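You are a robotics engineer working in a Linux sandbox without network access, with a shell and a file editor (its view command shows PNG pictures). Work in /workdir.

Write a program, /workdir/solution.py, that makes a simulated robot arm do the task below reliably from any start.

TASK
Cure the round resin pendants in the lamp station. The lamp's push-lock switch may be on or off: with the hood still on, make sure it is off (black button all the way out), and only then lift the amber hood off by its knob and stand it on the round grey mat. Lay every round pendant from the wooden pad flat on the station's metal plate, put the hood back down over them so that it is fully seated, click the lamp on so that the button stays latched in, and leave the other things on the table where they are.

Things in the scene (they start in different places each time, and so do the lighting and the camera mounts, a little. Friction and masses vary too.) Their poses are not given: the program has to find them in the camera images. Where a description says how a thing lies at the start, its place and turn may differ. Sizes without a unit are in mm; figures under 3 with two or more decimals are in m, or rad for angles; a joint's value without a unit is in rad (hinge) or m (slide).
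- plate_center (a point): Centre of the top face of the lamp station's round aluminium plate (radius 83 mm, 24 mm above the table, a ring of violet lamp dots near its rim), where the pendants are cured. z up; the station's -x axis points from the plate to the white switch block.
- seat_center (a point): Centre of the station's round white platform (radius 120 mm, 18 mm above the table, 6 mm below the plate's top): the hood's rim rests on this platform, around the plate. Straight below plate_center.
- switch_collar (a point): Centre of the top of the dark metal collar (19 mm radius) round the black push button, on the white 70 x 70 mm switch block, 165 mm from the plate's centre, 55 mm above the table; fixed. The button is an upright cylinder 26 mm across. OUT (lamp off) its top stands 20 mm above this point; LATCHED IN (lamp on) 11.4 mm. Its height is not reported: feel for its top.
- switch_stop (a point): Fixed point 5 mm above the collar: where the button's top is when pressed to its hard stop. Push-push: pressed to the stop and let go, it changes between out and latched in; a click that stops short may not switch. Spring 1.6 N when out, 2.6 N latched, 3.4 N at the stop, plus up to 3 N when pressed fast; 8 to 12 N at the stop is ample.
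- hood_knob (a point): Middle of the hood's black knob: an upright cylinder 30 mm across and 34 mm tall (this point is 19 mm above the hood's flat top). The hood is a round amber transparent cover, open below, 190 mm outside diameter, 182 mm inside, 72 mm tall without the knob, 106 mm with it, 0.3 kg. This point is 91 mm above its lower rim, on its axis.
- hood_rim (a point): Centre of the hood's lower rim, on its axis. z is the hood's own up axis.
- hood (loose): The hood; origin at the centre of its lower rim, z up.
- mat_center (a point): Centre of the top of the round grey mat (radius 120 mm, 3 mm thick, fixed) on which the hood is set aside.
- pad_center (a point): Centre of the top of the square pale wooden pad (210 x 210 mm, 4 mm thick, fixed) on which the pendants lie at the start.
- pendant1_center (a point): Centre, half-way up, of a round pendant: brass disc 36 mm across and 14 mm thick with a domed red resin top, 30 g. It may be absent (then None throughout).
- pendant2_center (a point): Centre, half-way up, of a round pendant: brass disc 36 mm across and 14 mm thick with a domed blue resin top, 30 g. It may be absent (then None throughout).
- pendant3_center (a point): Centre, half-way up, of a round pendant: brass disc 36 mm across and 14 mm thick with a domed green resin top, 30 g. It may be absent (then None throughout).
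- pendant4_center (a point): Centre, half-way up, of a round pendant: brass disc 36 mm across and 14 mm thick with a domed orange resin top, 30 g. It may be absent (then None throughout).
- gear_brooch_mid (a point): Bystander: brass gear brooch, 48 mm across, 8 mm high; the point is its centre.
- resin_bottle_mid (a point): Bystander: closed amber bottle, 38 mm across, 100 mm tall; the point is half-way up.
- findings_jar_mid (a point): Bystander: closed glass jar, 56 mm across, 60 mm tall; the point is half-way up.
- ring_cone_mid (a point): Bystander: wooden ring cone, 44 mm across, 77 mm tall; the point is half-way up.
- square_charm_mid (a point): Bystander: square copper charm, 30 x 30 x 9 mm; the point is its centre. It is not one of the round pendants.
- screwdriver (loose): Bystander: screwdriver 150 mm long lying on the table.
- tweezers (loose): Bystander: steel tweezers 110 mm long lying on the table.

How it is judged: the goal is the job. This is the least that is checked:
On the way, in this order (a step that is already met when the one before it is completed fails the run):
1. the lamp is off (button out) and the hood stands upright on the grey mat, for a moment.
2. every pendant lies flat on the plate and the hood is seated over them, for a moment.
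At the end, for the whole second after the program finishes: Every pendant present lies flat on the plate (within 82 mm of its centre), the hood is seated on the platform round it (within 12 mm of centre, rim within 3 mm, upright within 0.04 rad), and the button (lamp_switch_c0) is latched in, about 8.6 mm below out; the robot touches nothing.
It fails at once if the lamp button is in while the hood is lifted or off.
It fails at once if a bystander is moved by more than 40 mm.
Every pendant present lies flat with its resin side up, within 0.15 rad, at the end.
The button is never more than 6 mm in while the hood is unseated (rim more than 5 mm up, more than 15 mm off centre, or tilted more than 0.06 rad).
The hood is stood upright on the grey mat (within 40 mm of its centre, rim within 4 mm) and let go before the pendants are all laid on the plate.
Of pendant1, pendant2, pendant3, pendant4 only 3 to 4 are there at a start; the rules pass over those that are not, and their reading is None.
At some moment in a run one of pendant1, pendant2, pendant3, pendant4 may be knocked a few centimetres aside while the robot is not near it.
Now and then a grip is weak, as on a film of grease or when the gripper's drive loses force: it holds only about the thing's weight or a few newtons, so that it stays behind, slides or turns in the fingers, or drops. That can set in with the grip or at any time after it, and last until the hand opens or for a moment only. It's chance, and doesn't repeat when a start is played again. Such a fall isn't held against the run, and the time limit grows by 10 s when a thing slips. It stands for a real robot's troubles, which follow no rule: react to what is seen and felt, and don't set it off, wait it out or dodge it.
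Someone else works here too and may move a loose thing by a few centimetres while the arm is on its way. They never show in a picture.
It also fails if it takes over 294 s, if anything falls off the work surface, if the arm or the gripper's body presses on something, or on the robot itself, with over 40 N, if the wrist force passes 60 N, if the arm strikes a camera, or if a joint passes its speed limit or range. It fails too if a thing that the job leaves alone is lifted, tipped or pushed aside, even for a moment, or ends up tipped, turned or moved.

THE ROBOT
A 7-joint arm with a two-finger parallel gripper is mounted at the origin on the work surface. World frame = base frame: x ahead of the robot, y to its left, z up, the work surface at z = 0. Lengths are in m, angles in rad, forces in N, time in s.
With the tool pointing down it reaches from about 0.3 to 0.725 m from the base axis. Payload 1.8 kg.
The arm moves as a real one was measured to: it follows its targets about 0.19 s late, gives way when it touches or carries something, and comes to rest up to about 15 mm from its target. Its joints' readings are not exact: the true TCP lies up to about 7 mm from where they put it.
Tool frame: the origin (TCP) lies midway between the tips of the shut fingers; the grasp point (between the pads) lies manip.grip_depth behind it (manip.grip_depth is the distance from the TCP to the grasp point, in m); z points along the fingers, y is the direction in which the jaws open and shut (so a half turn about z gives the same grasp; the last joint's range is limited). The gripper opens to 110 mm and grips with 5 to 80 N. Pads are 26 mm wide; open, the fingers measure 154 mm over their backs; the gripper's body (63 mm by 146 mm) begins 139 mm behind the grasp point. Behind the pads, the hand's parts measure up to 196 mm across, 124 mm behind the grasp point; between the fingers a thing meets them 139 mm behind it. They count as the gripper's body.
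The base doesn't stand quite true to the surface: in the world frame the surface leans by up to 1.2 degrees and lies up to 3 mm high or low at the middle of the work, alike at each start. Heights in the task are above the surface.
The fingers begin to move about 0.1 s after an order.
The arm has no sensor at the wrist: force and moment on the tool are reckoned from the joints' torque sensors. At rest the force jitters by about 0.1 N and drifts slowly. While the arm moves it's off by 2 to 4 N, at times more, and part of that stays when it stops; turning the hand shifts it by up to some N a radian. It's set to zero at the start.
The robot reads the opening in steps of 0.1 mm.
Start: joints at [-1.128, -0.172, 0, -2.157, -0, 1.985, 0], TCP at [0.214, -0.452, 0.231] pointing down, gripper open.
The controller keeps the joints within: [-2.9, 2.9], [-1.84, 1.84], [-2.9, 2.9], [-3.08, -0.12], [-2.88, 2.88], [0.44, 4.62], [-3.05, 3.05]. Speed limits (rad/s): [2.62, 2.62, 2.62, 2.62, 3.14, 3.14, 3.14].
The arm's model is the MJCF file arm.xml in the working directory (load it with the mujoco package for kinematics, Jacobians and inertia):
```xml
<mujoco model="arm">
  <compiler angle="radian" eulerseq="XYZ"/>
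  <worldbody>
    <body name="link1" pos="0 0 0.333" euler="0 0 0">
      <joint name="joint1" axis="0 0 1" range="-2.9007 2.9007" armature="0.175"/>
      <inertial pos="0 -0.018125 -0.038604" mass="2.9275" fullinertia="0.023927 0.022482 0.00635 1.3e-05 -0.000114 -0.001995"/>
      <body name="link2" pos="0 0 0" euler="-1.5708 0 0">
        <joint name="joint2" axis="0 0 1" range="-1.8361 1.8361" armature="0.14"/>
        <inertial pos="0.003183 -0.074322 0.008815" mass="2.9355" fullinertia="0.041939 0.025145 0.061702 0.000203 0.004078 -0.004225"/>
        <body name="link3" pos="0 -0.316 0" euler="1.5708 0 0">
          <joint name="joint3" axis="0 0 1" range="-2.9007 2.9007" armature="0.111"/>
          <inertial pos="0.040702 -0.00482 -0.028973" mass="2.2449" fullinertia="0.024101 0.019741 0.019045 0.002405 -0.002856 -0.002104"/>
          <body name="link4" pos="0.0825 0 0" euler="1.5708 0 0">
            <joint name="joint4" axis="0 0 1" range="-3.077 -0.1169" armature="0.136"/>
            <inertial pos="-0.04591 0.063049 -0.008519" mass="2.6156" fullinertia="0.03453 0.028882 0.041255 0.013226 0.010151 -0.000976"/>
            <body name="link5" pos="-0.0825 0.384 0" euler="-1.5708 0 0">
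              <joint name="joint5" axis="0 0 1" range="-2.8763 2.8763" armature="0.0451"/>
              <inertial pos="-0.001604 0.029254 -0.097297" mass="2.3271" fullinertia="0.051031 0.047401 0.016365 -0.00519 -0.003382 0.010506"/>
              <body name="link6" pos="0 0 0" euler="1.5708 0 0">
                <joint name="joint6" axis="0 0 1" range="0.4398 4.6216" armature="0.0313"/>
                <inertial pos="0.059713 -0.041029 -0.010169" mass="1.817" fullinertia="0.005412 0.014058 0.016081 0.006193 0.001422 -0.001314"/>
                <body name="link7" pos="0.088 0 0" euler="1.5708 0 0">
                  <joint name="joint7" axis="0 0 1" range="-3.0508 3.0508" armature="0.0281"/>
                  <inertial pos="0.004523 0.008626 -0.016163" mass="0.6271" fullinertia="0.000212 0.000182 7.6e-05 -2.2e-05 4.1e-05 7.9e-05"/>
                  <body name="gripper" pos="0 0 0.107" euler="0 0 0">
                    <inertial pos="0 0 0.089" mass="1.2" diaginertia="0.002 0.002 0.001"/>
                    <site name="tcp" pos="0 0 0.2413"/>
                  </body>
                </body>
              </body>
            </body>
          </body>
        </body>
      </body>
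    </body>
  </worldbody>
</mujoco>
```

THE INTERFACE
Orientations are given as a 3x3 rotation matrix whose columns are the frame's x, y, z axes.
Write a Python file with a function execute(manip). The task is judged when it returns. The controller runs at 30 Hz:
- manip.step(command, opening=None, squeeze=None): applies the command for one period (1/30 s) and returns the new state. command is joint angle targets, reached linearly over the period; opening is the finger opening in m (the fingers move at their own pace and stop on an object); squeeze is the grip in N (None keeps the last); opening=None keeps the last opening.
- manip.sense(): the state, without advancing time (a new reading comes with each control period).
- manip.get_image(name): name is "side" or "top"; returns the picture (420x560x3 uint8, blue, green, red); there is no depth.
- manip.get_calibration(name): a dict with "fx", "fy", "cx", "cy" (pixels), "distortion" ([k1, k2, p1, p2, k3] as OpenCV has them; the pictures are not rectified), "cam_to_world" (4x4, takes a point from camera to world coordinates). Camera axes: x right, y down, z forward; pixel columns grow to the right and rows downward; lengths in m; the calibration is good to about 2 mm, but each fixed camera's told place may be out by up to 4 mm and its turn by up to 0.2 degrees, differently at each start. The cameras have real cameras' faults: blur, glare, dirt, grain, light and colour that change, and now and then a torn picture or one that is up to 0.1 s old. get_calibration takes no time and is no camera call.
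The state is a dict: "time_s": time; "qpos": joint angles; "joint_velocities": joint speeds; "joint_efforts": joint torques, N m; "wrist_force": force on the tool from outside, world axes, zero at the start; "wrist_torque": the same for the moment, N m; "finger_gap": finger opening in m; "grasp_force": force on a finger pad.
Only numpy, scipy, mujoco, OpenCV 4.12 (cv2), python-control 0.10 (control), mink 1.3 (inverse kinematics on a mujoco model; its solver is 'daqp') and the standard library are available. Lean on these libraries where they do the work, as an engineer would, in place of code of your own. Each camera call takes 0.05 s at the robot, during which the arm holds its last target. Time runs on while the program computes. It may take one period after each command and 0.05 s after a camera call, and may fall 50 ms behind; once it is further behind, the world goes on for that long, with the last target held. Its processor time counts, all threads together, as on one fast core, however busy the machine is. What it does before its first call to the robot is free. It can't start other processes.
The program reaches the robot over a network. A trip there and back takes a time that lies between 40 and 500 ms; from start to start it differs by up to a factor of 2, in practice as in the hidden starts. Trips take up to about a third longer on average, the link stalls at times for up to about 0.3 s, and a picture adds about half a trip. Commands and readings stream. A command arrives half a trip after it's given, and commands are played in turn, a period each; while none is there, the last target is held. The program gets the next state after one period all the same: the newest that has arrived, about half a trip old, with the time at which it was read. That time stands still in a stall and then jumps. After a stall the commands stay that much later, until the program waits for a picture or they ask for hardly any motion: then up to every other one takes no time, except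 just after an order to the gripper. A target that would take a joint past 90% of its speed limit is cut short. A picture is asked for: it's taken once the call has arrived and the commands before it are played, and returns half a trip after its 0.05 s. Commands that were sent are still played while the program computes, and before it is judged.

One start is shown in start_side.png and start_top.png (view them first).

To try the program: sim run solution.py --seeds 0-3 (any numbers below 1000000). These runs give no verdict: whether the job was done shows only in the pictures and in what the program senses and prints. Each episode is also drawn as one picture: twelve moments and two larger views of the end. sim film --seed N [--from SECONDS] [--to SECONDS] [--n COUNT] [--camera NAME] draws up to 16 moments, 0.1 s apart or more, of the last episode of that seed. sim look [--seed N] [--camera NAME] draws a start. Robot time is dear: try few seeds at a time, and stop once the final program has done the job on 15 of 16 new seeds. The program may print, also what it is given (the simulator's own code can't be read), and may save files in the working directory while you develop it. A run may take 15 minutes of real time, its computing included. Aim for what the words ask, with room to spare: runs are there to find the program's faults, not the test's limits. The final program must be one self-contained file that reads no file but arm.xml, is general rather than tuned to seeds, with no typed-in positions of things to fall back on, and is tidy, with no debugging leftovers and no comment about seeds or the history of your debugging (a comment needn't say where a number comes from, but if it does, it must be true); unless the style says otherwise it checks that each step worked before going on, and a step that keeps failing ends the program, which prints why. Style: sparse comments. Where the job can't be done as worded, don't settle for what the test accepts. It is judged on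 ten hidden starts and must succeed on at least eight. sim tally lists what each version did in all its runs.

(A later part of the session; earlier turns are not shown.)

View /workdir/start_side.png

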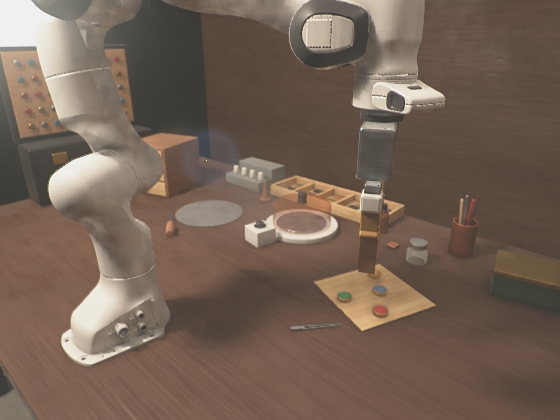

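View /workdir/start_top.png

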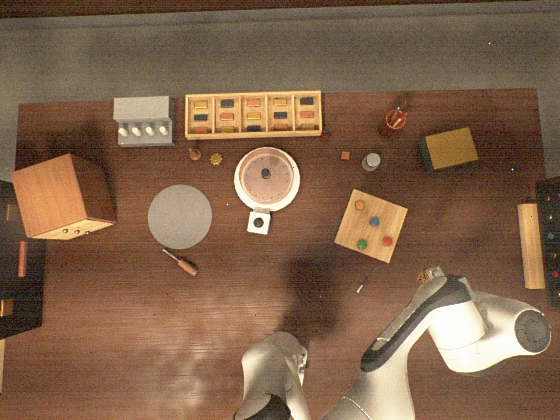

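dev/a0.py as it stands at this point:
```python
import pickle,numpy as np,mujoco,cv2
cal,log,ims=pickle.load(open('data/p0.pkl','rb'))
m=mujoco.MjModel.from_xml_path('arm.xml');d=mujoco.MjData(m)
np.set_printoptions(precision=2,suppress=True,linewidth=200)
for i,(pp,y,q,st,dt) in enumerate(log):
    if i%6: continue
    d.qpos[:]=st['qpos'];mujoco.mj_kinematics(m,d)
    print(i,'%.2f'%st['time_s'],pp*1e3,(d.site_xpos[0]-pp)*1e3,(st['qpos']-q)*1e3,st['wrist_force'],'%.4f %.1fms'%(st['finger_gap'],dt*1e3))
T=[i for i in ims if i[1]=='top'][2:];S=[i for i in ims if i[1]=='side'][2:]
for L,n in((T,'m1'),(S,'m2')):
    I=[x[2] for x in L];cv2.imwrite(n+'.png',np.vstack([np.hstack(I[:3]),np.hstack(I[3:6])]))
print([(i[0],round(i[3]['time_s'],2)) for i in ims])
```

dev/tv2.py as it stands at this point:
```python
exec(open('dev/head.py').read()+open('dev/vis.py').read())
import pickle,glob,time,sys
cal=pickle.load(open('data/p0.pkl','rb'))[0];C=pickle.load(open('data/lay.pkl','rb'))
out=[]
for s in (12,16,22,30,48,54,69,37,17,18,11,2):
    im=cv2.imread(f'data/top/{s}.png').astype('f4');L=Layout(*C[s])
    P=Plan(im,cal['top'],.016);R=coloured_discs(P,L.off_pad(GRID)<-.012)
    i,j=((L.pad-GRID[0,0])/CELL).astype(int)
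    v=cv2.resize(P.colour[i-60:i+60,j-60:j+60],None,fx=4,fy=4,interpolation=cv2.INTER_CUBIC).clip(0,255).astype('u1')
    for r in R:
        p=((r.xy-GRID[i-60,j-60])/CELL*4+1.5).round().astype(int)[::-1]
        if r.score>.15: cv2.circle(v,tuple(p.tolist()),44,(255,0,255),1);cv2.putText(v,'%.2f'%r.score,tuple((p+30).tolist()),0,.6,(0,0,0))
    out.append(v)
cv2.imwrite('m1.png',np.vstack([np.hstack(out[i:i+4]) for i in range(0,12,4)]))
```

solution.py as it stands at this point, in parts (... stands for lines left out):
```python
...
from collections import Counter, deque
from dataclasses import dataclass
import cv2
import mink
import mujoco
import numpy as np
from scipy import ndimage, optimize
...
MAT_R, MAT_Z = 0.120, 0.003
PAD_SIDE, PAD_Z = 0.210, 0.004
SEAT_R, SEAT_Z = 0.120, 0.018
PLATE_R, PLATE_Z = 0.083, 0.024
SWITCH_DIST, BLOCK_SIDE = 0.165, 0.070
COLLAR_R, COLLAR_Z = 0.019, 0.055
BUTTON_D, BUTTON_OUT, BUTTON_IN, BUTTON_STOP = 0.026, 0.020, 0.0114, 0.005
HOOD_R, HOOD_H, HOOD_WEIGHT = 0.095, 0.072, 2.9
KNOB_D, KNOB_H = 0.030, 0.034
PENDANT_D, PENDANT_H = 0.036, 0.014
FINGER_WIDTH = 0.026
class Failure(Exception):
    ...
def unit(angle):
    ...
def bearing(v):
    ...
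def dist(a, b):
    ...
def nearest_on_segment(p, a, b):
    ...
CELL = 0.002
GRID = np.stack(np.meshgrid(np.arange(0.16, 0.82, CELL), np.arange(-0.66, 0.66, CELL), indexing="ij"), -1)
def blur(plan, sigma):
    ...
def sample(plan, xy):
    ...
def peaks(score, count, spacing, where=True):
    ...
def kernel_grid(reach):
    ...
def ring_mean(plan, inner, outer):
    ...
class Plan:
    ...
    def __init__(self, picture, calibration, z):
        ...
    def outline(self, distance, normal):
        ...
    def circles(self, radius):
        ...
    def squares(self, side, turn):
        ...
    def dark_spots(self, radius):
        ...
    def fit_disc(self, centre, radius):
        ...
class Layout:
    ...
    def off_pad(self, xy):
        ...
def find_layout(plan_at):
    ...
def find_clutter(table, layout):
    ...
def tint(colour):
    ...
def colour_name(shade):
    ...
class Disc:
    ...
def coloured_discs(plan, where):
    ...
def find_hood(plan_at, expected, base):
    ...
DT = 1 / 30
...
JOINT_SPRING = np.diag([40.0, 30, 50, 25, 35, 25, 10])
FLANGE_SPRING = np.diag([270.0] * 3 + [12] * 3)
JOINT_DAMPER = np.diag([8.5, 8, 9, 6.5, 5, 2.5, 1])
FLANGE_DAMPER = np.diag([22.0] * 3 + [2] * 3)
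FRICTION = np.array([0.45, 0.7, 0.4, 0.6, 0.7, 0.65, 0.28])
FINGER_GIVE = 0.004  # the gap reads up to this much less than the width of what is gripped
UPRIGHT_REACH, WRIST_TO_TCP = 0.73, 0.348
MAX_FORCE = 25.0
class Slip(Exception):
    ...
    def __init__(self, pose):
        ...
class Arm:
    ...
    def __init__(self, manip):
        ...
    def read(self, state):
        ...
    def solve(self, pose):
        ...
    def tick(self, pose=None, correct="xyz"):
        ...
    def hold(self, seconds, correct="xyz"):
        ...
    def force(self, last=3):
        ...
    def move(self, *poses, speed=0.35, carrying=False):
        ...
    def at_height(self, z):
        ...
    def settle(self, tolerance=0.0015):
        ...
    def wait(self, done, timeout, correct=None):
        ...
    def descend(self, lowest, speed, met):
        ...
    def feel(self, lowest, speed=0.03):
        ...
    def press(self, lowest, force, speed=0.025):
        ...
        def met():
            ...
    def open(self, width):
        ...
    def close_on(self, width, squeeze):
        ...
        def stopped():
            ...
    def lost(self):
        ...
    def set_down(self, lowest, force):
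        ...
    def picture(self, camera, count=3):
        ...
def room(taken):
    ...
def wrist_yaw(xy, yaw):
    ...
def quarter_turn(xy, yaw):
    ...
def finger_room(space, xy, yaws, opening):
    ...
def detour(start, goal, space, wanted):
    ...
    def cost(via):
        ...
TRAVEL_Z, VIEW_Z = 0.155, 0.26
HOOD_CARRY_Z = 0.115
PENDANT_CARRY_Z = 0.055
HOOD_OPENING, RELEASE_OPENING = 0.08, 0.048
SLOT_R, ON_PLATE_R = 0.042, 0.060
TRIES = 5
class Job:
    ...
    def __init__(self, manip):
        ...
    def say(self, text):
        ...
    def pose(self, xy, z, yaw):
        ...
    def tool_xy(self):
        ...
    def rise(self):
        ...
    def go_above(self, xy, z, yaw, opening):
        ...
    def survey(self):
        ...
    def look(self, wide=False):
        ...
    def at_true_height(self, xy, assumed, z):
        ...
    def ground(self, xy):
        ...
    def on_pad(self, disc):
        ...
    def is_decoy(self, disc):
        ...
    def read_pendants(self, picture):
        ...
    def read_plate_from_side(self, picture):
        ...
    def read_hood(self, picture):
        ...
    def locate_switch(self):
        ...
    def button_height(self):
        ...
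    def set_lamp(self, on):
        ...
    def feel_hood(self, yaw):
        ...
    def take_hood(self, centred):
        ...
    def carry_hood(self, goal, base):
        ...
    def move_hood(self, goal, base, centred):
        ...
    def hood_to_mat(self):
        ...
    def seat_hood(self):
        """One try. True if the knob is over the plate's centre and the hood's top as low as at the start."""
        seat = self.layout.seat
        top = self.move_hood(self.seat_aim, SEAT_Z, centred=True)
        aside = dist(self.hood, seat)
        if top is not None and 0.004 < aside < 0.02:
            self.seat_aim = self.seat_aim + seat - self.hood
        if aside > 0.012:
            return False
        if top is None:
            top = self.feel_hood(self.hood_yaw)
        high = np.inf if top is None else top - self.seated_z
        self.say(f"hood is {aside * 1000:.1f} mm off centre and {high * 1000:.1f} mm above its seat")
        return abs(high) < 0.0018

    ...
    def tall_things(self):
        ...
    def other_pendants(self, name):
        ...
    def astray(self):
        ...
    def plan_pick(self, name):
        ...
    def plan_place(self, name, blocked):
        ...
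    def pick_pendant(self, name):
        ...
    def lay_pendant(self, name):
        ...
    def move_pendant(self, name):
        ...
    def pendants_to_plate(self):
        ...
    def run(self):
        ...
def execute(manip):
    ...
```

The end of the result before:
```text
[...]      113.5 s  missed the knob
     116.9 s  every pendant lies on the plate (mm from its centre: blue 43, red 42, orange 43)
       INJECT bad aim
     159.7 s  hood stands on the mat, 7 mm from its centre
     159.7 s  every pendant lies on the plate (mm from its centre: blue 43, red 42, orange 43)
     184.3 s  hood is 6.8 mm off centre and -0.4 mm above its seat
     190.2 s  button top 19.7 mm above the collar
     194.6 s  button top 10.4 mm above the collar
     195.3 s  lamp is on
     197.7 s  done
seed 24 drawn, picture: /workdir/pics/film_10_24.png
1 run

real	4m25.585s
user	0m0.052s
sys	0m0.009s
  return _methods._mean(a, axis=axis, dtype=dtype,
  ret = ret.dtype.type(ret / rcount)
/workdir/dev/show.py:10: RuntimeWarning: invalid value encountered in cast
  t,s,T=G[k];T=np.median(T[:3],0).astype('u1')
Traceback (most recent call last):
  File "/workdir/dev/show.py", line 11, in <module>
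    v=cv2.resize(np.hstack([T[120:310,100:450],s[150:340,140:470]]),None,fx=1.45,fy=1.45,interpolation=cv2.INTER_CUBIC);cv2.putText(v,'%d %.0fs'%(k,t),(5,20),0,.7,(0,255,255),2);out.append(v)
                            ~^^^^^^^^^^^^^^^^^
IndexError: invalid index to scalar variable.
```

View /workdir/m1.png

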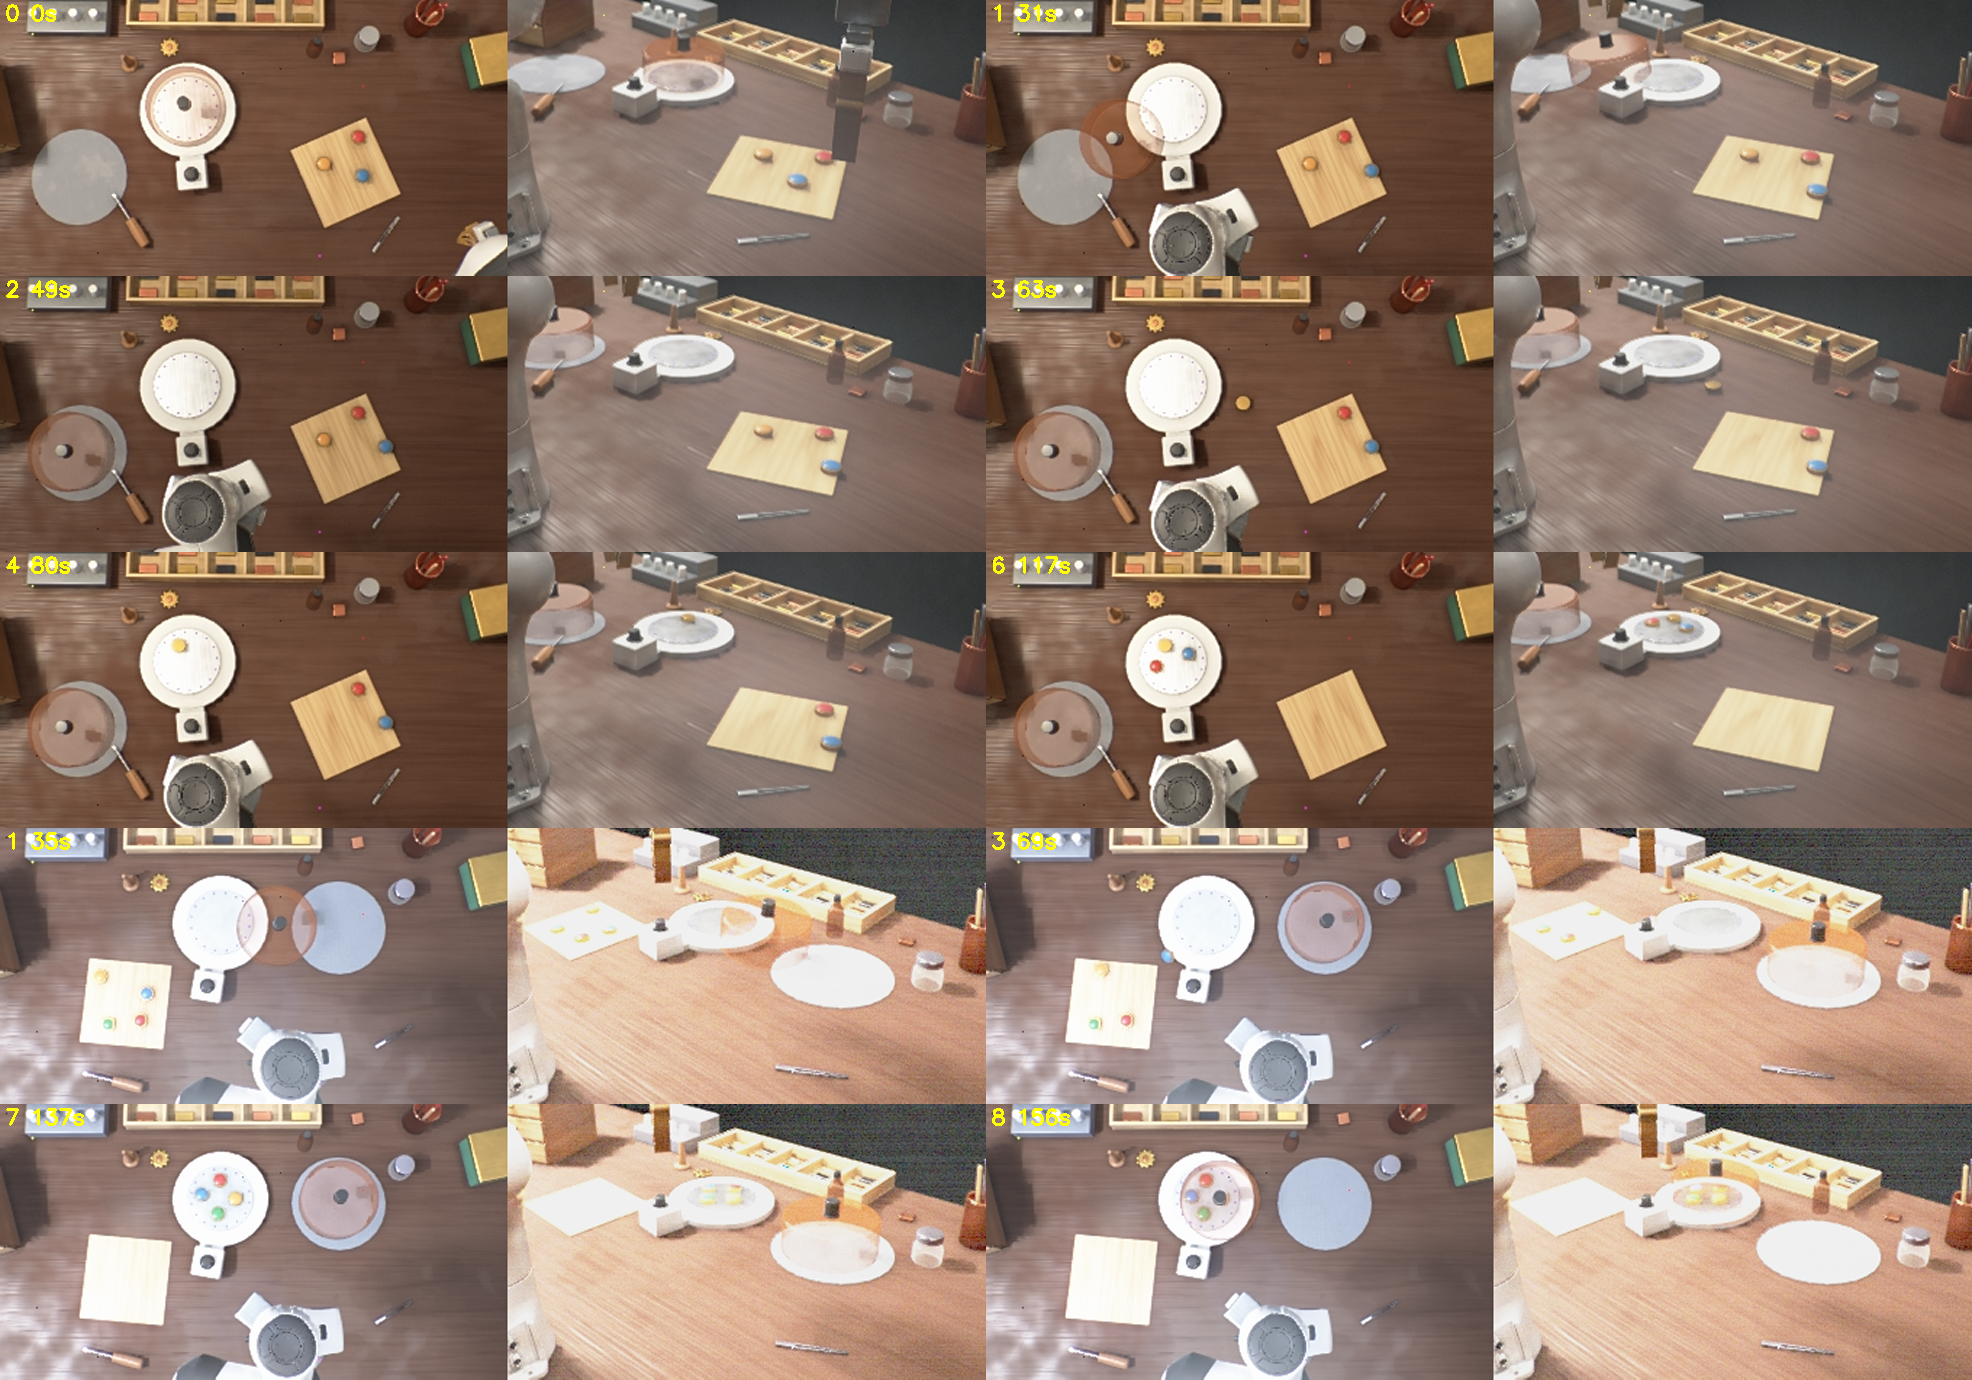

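```bash
cd /workdir; sed -i 's/^sel=/G=[g for g in G if g[2]]\nsel=/' dev/show.py; cat > dev/th2.py <<'E'
exec(open('solution.py').read())
import pickle,sys
np.set_printoptions(precision=1,suppress=True,linewidth=200)
cal,log,ims=pickle.load(open(sys.argv[1],'rb'));G=[]
for t,n,im in ims:
    if n=='side': G.append([t,[]])
    else: G[-1][1].append(im)
G=[g for g in G if g[1]]
top=lambda k:np.median(G[k][1][:3],0).astype('f4')
L=find_layout(lambda z:Plan(top(0),cal['top'],z));print(L.seat*1e3,L.switch*1e3,dist(L.seat,L.switch))
for k in range(len(G)):
    h=find_hood(lambda z:Plan(top(k),cal['top'],z),L.seat,SEAT_Z)
    if h is not None: print(G[k][0],(h-L.seat)*1e3)
m=mujoco.MjModel.from_xml_path('arm.xml');d=mujoco.MjData(m)
for a,b in zip(log,log[1:]):
    if a[1]['grasp_force']>30>b[1]['grasp_force']:
        d.qpos[:]=a[1]['qpos'];mujoco.mj_kinematics(m,d);print('release',a[1]['time_s'],(d.site_xpos[0]-[*L.seat,0])*1e3)
E
python3 dev/th2.py data/r_353286.pkl
```

```text
[565.4 176.7] [401.  156.3] 0.16566174816077195
0.0 [-0.1 -3.2]
140.2833 [ 1.4 19.3]
184.3 [-3.5 -5.8]
197.675 [-3.5 -5.7]
release 31.2417 [-163.3  270.7   86.4]
release 136.7833 [  8.3  11.4 102.1]
release 155.9167 [-162.9  271.1   86.6]
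release 180.8667 [ 7.  -9.4 97.6]
```

```bash
cd /workdir; python3 - <<'E'
s=open('solution.py').read()
a='''        if top is not None and 0.004 < aside < 0.02:
            self.seat_aim = self.seat_aim + seat - self.hood
'''
assert a in s
s=s.replace(a,'''        if top is not None and 0.008 < aside < 0.025:
            # A hood caught on the plate leans, so its knob overstates the miss.
            self.seat_aim = self.seat_aim + 0.6 * (seat - self.hood)
''')
open('solution.py','w').write(s)
E
awk 'length>120{print FILENAME": "FNR}' solution.py; python3 -m pyflakes solution.py 2>&1 | head; time sim run solution.py --seeds 1000-1003 2>&1 | tee data/f1.txt
```

```text
solution.py: 71
seed 1000: ran (143.27 s, 6.16 s of it while the program computed)
  peaks (forces smoothed over 0.04 s; joint_speed as a share of its limit): {'wrist_N': 14.21, 'joint_speed': 0.5}; upsets: ['pendant2 knocked at 54.8 s']
  printed:
       0.0 s  pendants found: blue, green, orange
      13.6 s  switch felt [ 4.1 -6.   0.1] mm from where it was seen
      17.0 s  button top 10.9 mm above the collar
      20.6 s  button top 19.7 mm above the collar
      21.3 s  lamp is off
      39.7 s  hood stands on the mat, 5 mm from its centre
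     102.5 s  every pendant lies on the plate (mm from its centre: blue 43, green 43, orange 57)
     127.7 s  hood is 1.7 mm off centre and -0.4 mm above its seat
     133.7 s  button top 20.1 mm above the collar
     138.0 s  button top 11.0 mm above the collar
     138.6 s  lamp is on
     141.1 s  done
seed 1001: ran (16.32 s, 11.38 s of it while the program computed)
  peaks (forces smoothed over 0.04 s; joint_speed as a share of its limit): {'wrist_N': 0.1, 'joint_speed': 0.0}
  printed:
       0.0 s  stopped: the station, the mat, the pad and the pendants are not all to be seen
seed 1002: ran (134.84 s, 5.18 s of it while the program computed)
  peaks (forces smoothed over 0.04 s; joint_speed as a share of its limit): {'wrist_N': 11.95, 'joint_speed': 0.47}; upsets: ['pendant1 knocked at 50.2 s']
  printed:
       0.0 s  pendants found: blue, green, red
      13.2 s  switch felt [3.8 2.2 0.3] mm from where it was seen
      16.2 s  button top 10.5 mm above the collar
      19.7 s  button top 19.7 mm above the collar
      20.3 s  lamp is off
      40.5 s  hood stands on the mat, 6 mm from its centre
      95.4 s  every pendant lies on the plate (mm from its centre: blue 42, green 41, red 43)
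     119.1 s  hood is 2.4 mm off centre and -0.8 mm above its seat
     125.0 s  button top 19.8 mm above the collar
     129.4 s  button top 10.7 mm above the collar
     130.1 s  lamp is on
     132.6 s  done
seed 1003: ran (142.5 s, 5.42 s of it while the program computed)
  peaks (forces smoothed over 0.04 s; joint_speed as a share of its limit): {'wrist_N': 14.34, 'joint_speed': 0.46}; upsets: ['pendant2 knocked at 9.8 s']
  printed:
       0.0 s  pendants found: blue, red, orange
      13.0 s  switch felt [ 2.9 -3.3  0.2] mm from where it was seen
      15.4 s  button top 19.5 mm above the collar
      16.1 s  lamp is off
      36.2 s  hood stands on the mat, 5 mm from its centre
      62.8 s  the blue pendant slipped from the fingers
     101.5 s  every pendant lies on the plate (mm from its centre: blue 43, red 44, orange 38)
     125.9 s  hood is 1.0 mm off centre and 0.4 mm above its seat
     132.5 s  button top 19.4 mm above the collar
     137.1 s  button top 10.6 mm above the collar
     137.8 s  lamp is on
     140.3 s  done
seed 1000 drawn, picture: /workdir/pics/film_14_1000.png
seed 1002 drawn, picture: /workdir/pics/film_14_1002.png
seed 1003 drawn, picture: /workdir/pics/film_14_1003.png
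4 run

real	3m7.440s
user	0m0.036s
sys	0m0.016s
```

```bash
cd /workdir; for c in top side; do f=$(sim look --seed 1001 --camera $c | awk '{print $2}'); cp $f data/$c/1001.png; done; python3 -c "
import cv2,numpy as np
cv2.imwrite('m1.png',cv2.resize(np.hstack([cv2.imread('data/top/1001.png'),cv2.imread('data/side/1001.png')]),None,fx=1.75,fy=1.75,interpolation=cv2.INTER_CUBIC))
exec(open('solution.py').read())
import pickle;cal=pickle.load(open('data/p0.pkl','rb'))[0];im=cv2.imread('data/top/1001.png').astype('f4');pa=lambda z:Plan(im,cal['top'],z)
print(peaks(pa(SEAT_Z).circles(SEAT_R),4,.2));L=find_layout(pa);print(L)
if L: print(coloured_discs(pa(.018),L.off_pad(GRID)<0))
"
```

View /workdir/m1.png

```text
[(array([0.45126042, 0.42550636]), 0.9751099944114685), (array([0.61879034, 0.03493427]), 0.8694655895233154), (array([0.77911684, 0.51551477]), 0.26337119936943054), (array([ 0.43627364, -0.35098289]), 0.24414265155792236)]
Layout(seat=array([0.61817832, 0.03485649]), switch=array([ 0.45456462, -0.00113116]), mat=array([0.45190764, 0.43075397]), pad=array([ 0.43134446, -0.34155651]), pad_turn=np.float64(0.2617993877991494))
[Disc(xy=array([ 0.48726241, -0.34616554]), score=np.float32(0.51524484), colour='orange'), Disc(xy=array([ 0.47351212, -0.25540539]), score=np.float32(0.39470115), colour='orange'), Disc(xy=array([ 0.4904541 , -0.22952427]), score=np.float32(0.19614173), colour='orange')]
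```

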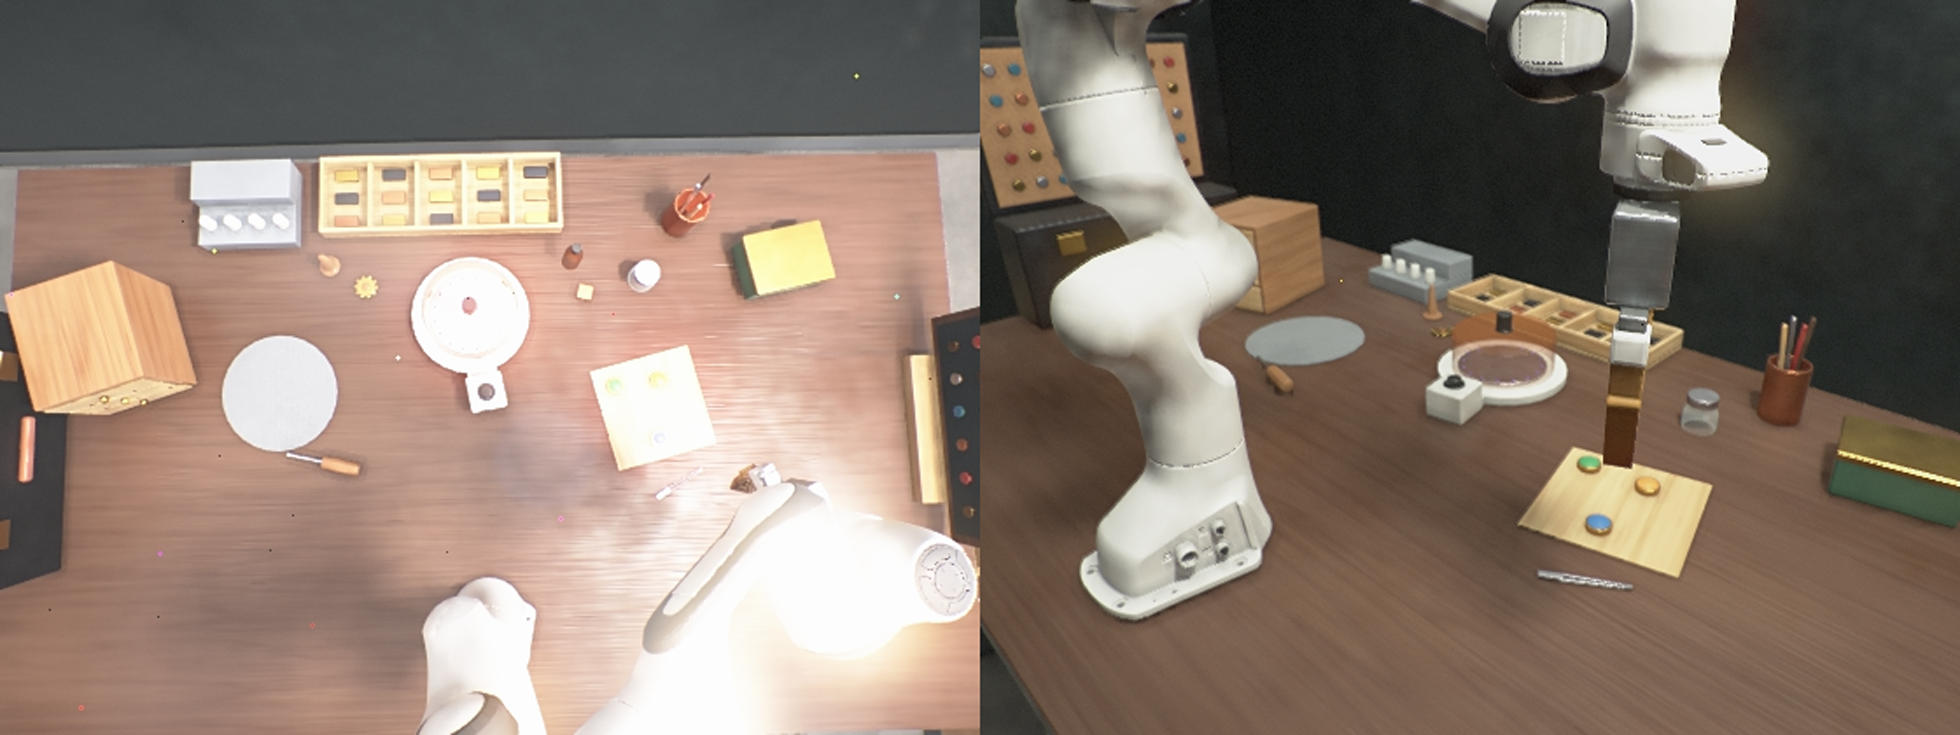

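```bash
cd /workdir; cp solution.py dev/v1.py; time (for s in $(seq 0 59); do [ -f data/side/$s.png ] || { f=$(sim look --seed $s --camera side | awk '{print $2}'); cp $f data/side/$s.png; }; done); ls data/side | wc -l
```

```bash
cd /workdir; cat > dev/ts2.py <<'E'
exec(open('solution.py').read())
import pickle
np.set_printoptions(precision=0,suppress=True,linewidth=200)
cal=pickle.load(open('data/p0.pkl','rb'))[0];C=pickle.load(open('data/lay.pkl','rb'));out=[]
eye=cal['side']['cam_to_world'][:2,3]
for s in range(60):
    L=Layout(*C[s]);im=cv2.imread(f'data/top/{s}.png').astype('f4');sd=cv2.imread(f'data/side/{s}.png').astype('f4')
    T=[d for d in coloured_discs(Plan(im,cal['top'],.018),L.off_pad(GRID)<-.02) if d.score>.22]
    P=Plan(sd,cal['side'],PAD_Z)
    (c,v),t=max(((peaks(P.squares(PAD_SIDE,L.pad_turn+t),1,0,dist(GRID,L.pad)<.16)[0],t) for t in(-.06,0,.06)),key=lambda o:o[0][1])
    sh=c-L.pad;P=Plan(sd,cal['side'],.018)
    D=coloured_discs(P,L.off_pad(GRID-sh)<0);txt=[]
    for d in D:
        o=min(T,key=lambda o:dist(o.xy,d.xy-sh));e=d.xy-sh-o.xy;u=(o.xy-eye)/dist(o.xy,eye)
        if d.score>.25: txt.append('%s%s %.2f (%d,%d)'%('' if dist(e,0)<.022 and o.colour==d.colour else '***',d.colour[0]+o.colour[0],d.score,e@u*1e3,(e[0]*u[1]-e[1]*u[0])*1e3))
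    print(s,'pad %.2f'%v,'L' if L.pad[1]>0 else 'R',len(T),' | '.join(txt))
    i,j=((c-GRID[0,0])/CELL).astype(int);w=cv2.copyMakeBorder(P.colour,80,80,80,80,0)[i:i+160,j:j+160].clip(0,255).astype('u1').copy();cv2.putText(w,str(s),(2,14),0,.5,(255,0,0));out.append(w)
cv2.imwrite('m1.png',np.vstack([np.hstack(out[i:i+12]) for i in range(0,60,12)]))
E
python3 dev/ts2.py
```

View /workdir/m1.png

```text
61

real	4m17.953s
user	0m2.128s
sys	0m0.838s
```

```text
0 pad 0.85 R 3 bb 0.84 (-7,0) | oo 0.56 (-12,2) | ***or 0.44 (-22,0)
1 pad 0.83 L 4 rr 0.59 (-13,0) | bb 0.59 (-9,0) | gg 0.58 (-13,-2) | ***ob 0.52 (-38,0) | ***oo 0.46 (-33,-4)
2 pad 0.60 R 4 bb 0.74 (-7,-4) | gg 0.60 (0,6) | ***or 0.37 (-22,5) | oo 0.32 (-13,14) | ***or 0.31 (17,14) | ***og 0.30 (-25,15)
3 pad 0.63 L 3 ***oo 0.59 (-41,9) | ***ob 0.58 (-35,2) | ***or 0.51 (-45,6) | bb 0.50 (-8,3)
4 pad 0.85 R 3 bb 0.74 (-7,3) | gg 0.71 (-5,2) | oo 0.51 (-13,4)
5 pad 0.54 L 4 ***oo 0.57 (-23,-1) | ***og 0.48 (-24,-2) | ***ob 0.47 (-33,-4) | ***or 0.44 (-23,-7)
6 pad 0.82 R 3 rr 0.78 (-8,0) | gg 0.75 (-9,0) | ***ob 0.31 (-24,2)
7 pad 0.68 R 4 ***oo 0.46 (-28,-1) | ***og 0.44 (-32,2) | ***ob 0.36 (-33,-2)
8 pad 0.77 R 4 bb 0.78 (-11,1) | gg 0.69 (-4,1) | oo 0.67 (-19,1)
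9 pad 0.78 R 3 bb 0.82 (-7,1) | gg 0.79 (-1,0) | rr 0.76 (-10,0)
10 pad 0.76 R 4 gg 0.84 (-7,1) | bb 0.83 (-5,5) | rr 0.76 (-15,4) | oo 0.60 (-6,7)
11 pad 0.90 L 3 bb 0.82 (-7,-1) | rr 0.67 (-12,0) | ***ob 0.40 (-36,-1) | oo 0.35 (-17,0)
12 pad 0.92 R 4 bb 0.82 (-4,0) | gg 0.79 (-5,-2) | rr 0.74 (-5,1) | oo 0.64 (-7,1)
13 pad 0.77 R 3 gg 0.83 (-9,-1) | rr 0.81 (-11,2)
14 pad 0.67 L 3 rr 0.53 (-14,-5) | ***oo 0.47 (-24,-4) | ***og 0.40 (-34,-5)
15 pad 0.73 R 4 gg 0.75 (1,6) | oo 0.36 (-16,-1) | ***oo 0.26 (-25,-58)
16 pad 0.89 R 3 gg 0.80 (-3,0) | oo 0.74 (-10,8) | rr 0.74 (-7,2)
17 pad 0.56 L 3 bb 0.53 (-5,0) | rr 0.48 (-9,0) | ***oo 0.42 (-25,0) | ***ob 0.33 (-35,0)
18 pad 0.86 L 4 bb 0.72 (-13,1) | gg 0.59 (-15,3) | ***or 0.56 (-23,1) | oo 0.45 (-21,-1)
19 pad 0.68 R 4 bb 0.82 (-2,2) | rr 0.78 (-16,-1) | gg 0.70 (-10,7) | ***oo 0.56 (-23,2) | ***or 0.28 (53,41)
20 pad 0.89 L 4 bb 0.75 (-8,0) | rr 0.72 (-6,0) | gg 0.59 (-13,-2) | oo 0.53 (-9,-1)
21 pad 0.58 L 4 bb 0.44 (-6,0) | ***oo 0.40 (-26,-2) | ***og 0.39 (-28,-1) | ***or 0.38 (-28,-2) | ***ob 0.35 (-35,-1)
22 pad 0.61 L 3 ***oo 0.62 (-23,4) | ***og 0.55 (-24,5) | ***or 0.52 (-21,2)
23 pad 0.59 L 3 bb 0.63 (-18,5) | gg 0.53 (-9,7) | ***og 0.49 (-39,6) | ***oo 0.49 (-32,0) | ***ob 0.44 (-49,3)
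24 pad 0.85 R 3 bb 0.79 (-9,0) | rr 0.54 (-15,4) | oo 0.48 (-5,5)
25 pad 0.82 L 4 bb 0.68 (-5,0) | rr 0.57 (-11,-3) | ***og 0.38 (-26,2) | ***oo 0.36 (-33,0) | ***ob 0.35 (-38,1)
26 pad 0.87 R 3 gg 0.82 (-7,0) | bb 0.81 (-3,3) | oo 0.63 (-9,1) | ***oo 0.26 (48,48)
27 pad 0.69 R 3 bb 0.55 (0,3) | ***og 0.50 (-26,2) | rr 0.49 (-3,2) | ***og 0.27 (-2,-21) | ***rg 0.27 (19,28)
28 pad 0.53 L 4 bb 0.70 (-9,6) | rr 0.66 (-21,1) | gg 0.57 (-10,1) | ***oo 0.39 (-38,6) | ***ob 0.30 (-43,5)
29 pad 0.82 R 3 bb 0.73 (-9,0) | gg 0.67 (-6,2) | rr 0.52 (-7,4)
30 pad 0.71 R 4 bb 0.79 (-5,3) | gg 0.74 (-10,9) | rr 0.74 (-11,-2)
31 pad 0.85 R 4 bb 0.85 (0,0) | gg 0.83 (-5,-4) | rr 0.78 (-4,4) | oo 0.70 (-17,0)
32 pad 0.93 R 3 bb 0.85 (-3,1) | rr 0.78 (-9,4) | oo 0.63 (-8,6)
33 pad 0.70 L 3 ***gg 0.70 (-25,3) | bb 0.61 (-12,8)
34 pad 0.71 L 3 ***bb 0.73 (-24,3) | ***rr 0.63 (-21,6) | ***gg 0.62 (-30,7) | ***ob 0.39 (-53,4)
35 pad 0.64 R 4 bb 0.80 (-1,-1) | rr 0.79 (-5,3) | gg 0.67 (2,4)
36 pad 0.74 R 4 bb 0.74 (-1,3) | rr 0.63 (-7,-2) | gg 0.61 (-8,2) | oo 0.44 (-14,1)
37 pad 0.91 L 4 rr 0.71 (-9,0) | bb 0.64 (-13,0) | gg 0.60 (-9,-4) | ***oo 0.52 (-26,-2) | ***ob 0.43 (-43,0)
38 pad 0.87 R 3 bb 0.79 (-6,0) | gg 0.78 (-5,0)
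39 pad 0.69 L 4 gg 0.66 (1,2) | rr 0.60 (-6,-1) | bb 0.59 (-10,2) | oo 0.28 (-1,5)
40 pad 0.78 R 4 bb 0.83 (-6,0) | gg 0.80 (0,4) | rr 0.80 (-1,-2) | oo 0.60 (-13,1)
41 pad 0.83 L 4 bb 0.69 (-4,-3) | rr 0.68 (-18,-2) | gg 0.63 (-10,-6) | ***oo 0.56 (-31,0) | ***og 0.44 (-37,-6) | ***ob 0.42 (-35,-4)
42 pad 0.53 R 4 bb 0.50 (-5,1) | rr 0.41 (-13,-1) | gg 0.38 (-2,-1) | ***ro 0.26 (-37,-5)
43 pad 0.82 R 3 rr 0.79 (-8,0) | bb 0.78 (-1,0) | oo 0.62 (-17,4) | ***oo 0.27 (-30,42)
44 pad 0.76 R 4 bb 0.82 (-6,0) | gg 0.73 (-4,2) | rr 0.65 (-3,3) | oo 0.46 (-12,4) | ***og 0.44 (-32,5)
45 pad 0.83 R 4 bb 0.86 (-3,2) | gg 0.80 (-7,0) | rr 0.76 (-8,1) | oo 0.55 (-12,4)
46 pad 0.68 L 3 bb 0.64 (-3,-2) | ***oo 0.47 (-24,-1) | ***og 0.45 (-28,0)
47 pad 0.70 L 3 ***oo 0.60 (-22,-4) | ***og 0.59 (-33,-4) | ***or 0.52 (-35,-2) | ***og 0.31 (-2,-4)
48 pad 0.86 L 4 ***oo 0.56 (-29,0) | ***or 0.56 (-33,1) | ***og 0.55 (-33,0) | ***ob 0.53 (-33,1) | bb 0.51 (-6,0)
49 pad 0.66 R 3 gg 0.50 (-9,-2) | oo 0.48 (-20,3) | ***og 0.38 (-36,1)
50 pad 0.84 L 3 bb 0.63 (-10,0) | gg 0.54 (-4,-2) | oo 0.43 (-12,-3) | ***ob 0.35 (-40,0)
51 pad 0.65 L 3 ***oo 0.60 (-30,2) | rr 0.53 (-8,-1) | ***og 0.43 (-38,0)
52 pad 0.76 R 4 rr 0.76 (-8,1) | bb 0.75 (-10,1) | ***og 0.64 (-24,-1) | oo 0.54 (-10,0)
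53 pad 0.84 L 3 rr 0.63 (-12,0) | ***og 0.60 (-7,1) | ***oo 0.44 (-29,0)
54 pad 0.84 R 3 bb 0.77 (-2,4) | gg 0.77 (-4,-2) | oo 0.31 (-11,-3)
55 pad 0.63 R 4 bb 0.74 (-7,3) | gg 0.65 (-3,-1) | rr 0.63 (-9,3) | oo 0.47 (-9,2)
56 pad 0.83 L 3 bb 0.70 (3,0) | gg 0.65 (-12,2) | ***oo 0.44 (-38,0) | ***ob 0.33 (-27,0)
57 pad 0.79 R 4 bb 0.82 (-3,0) | gg 0.78 (-8,1) | rr 0.76 (-11,-1) | oo 0.59 (-6,1) | ***or 0.31 (22,7)
58 pad 0.63 L 4 bb 0.64 (-17,5) | gg 0.57 (-4,6) | rr 0.48 (-6,8) | oo 0.36 (-19,6)
59 pad 0.57 R 4 bb 0.73 (-10,3) | ***ob 0.45 (-38,6) | ***oo 0.44 (-24,4) | rr 0.39 (-12,5) | ***or 0.30 (22,44)
```

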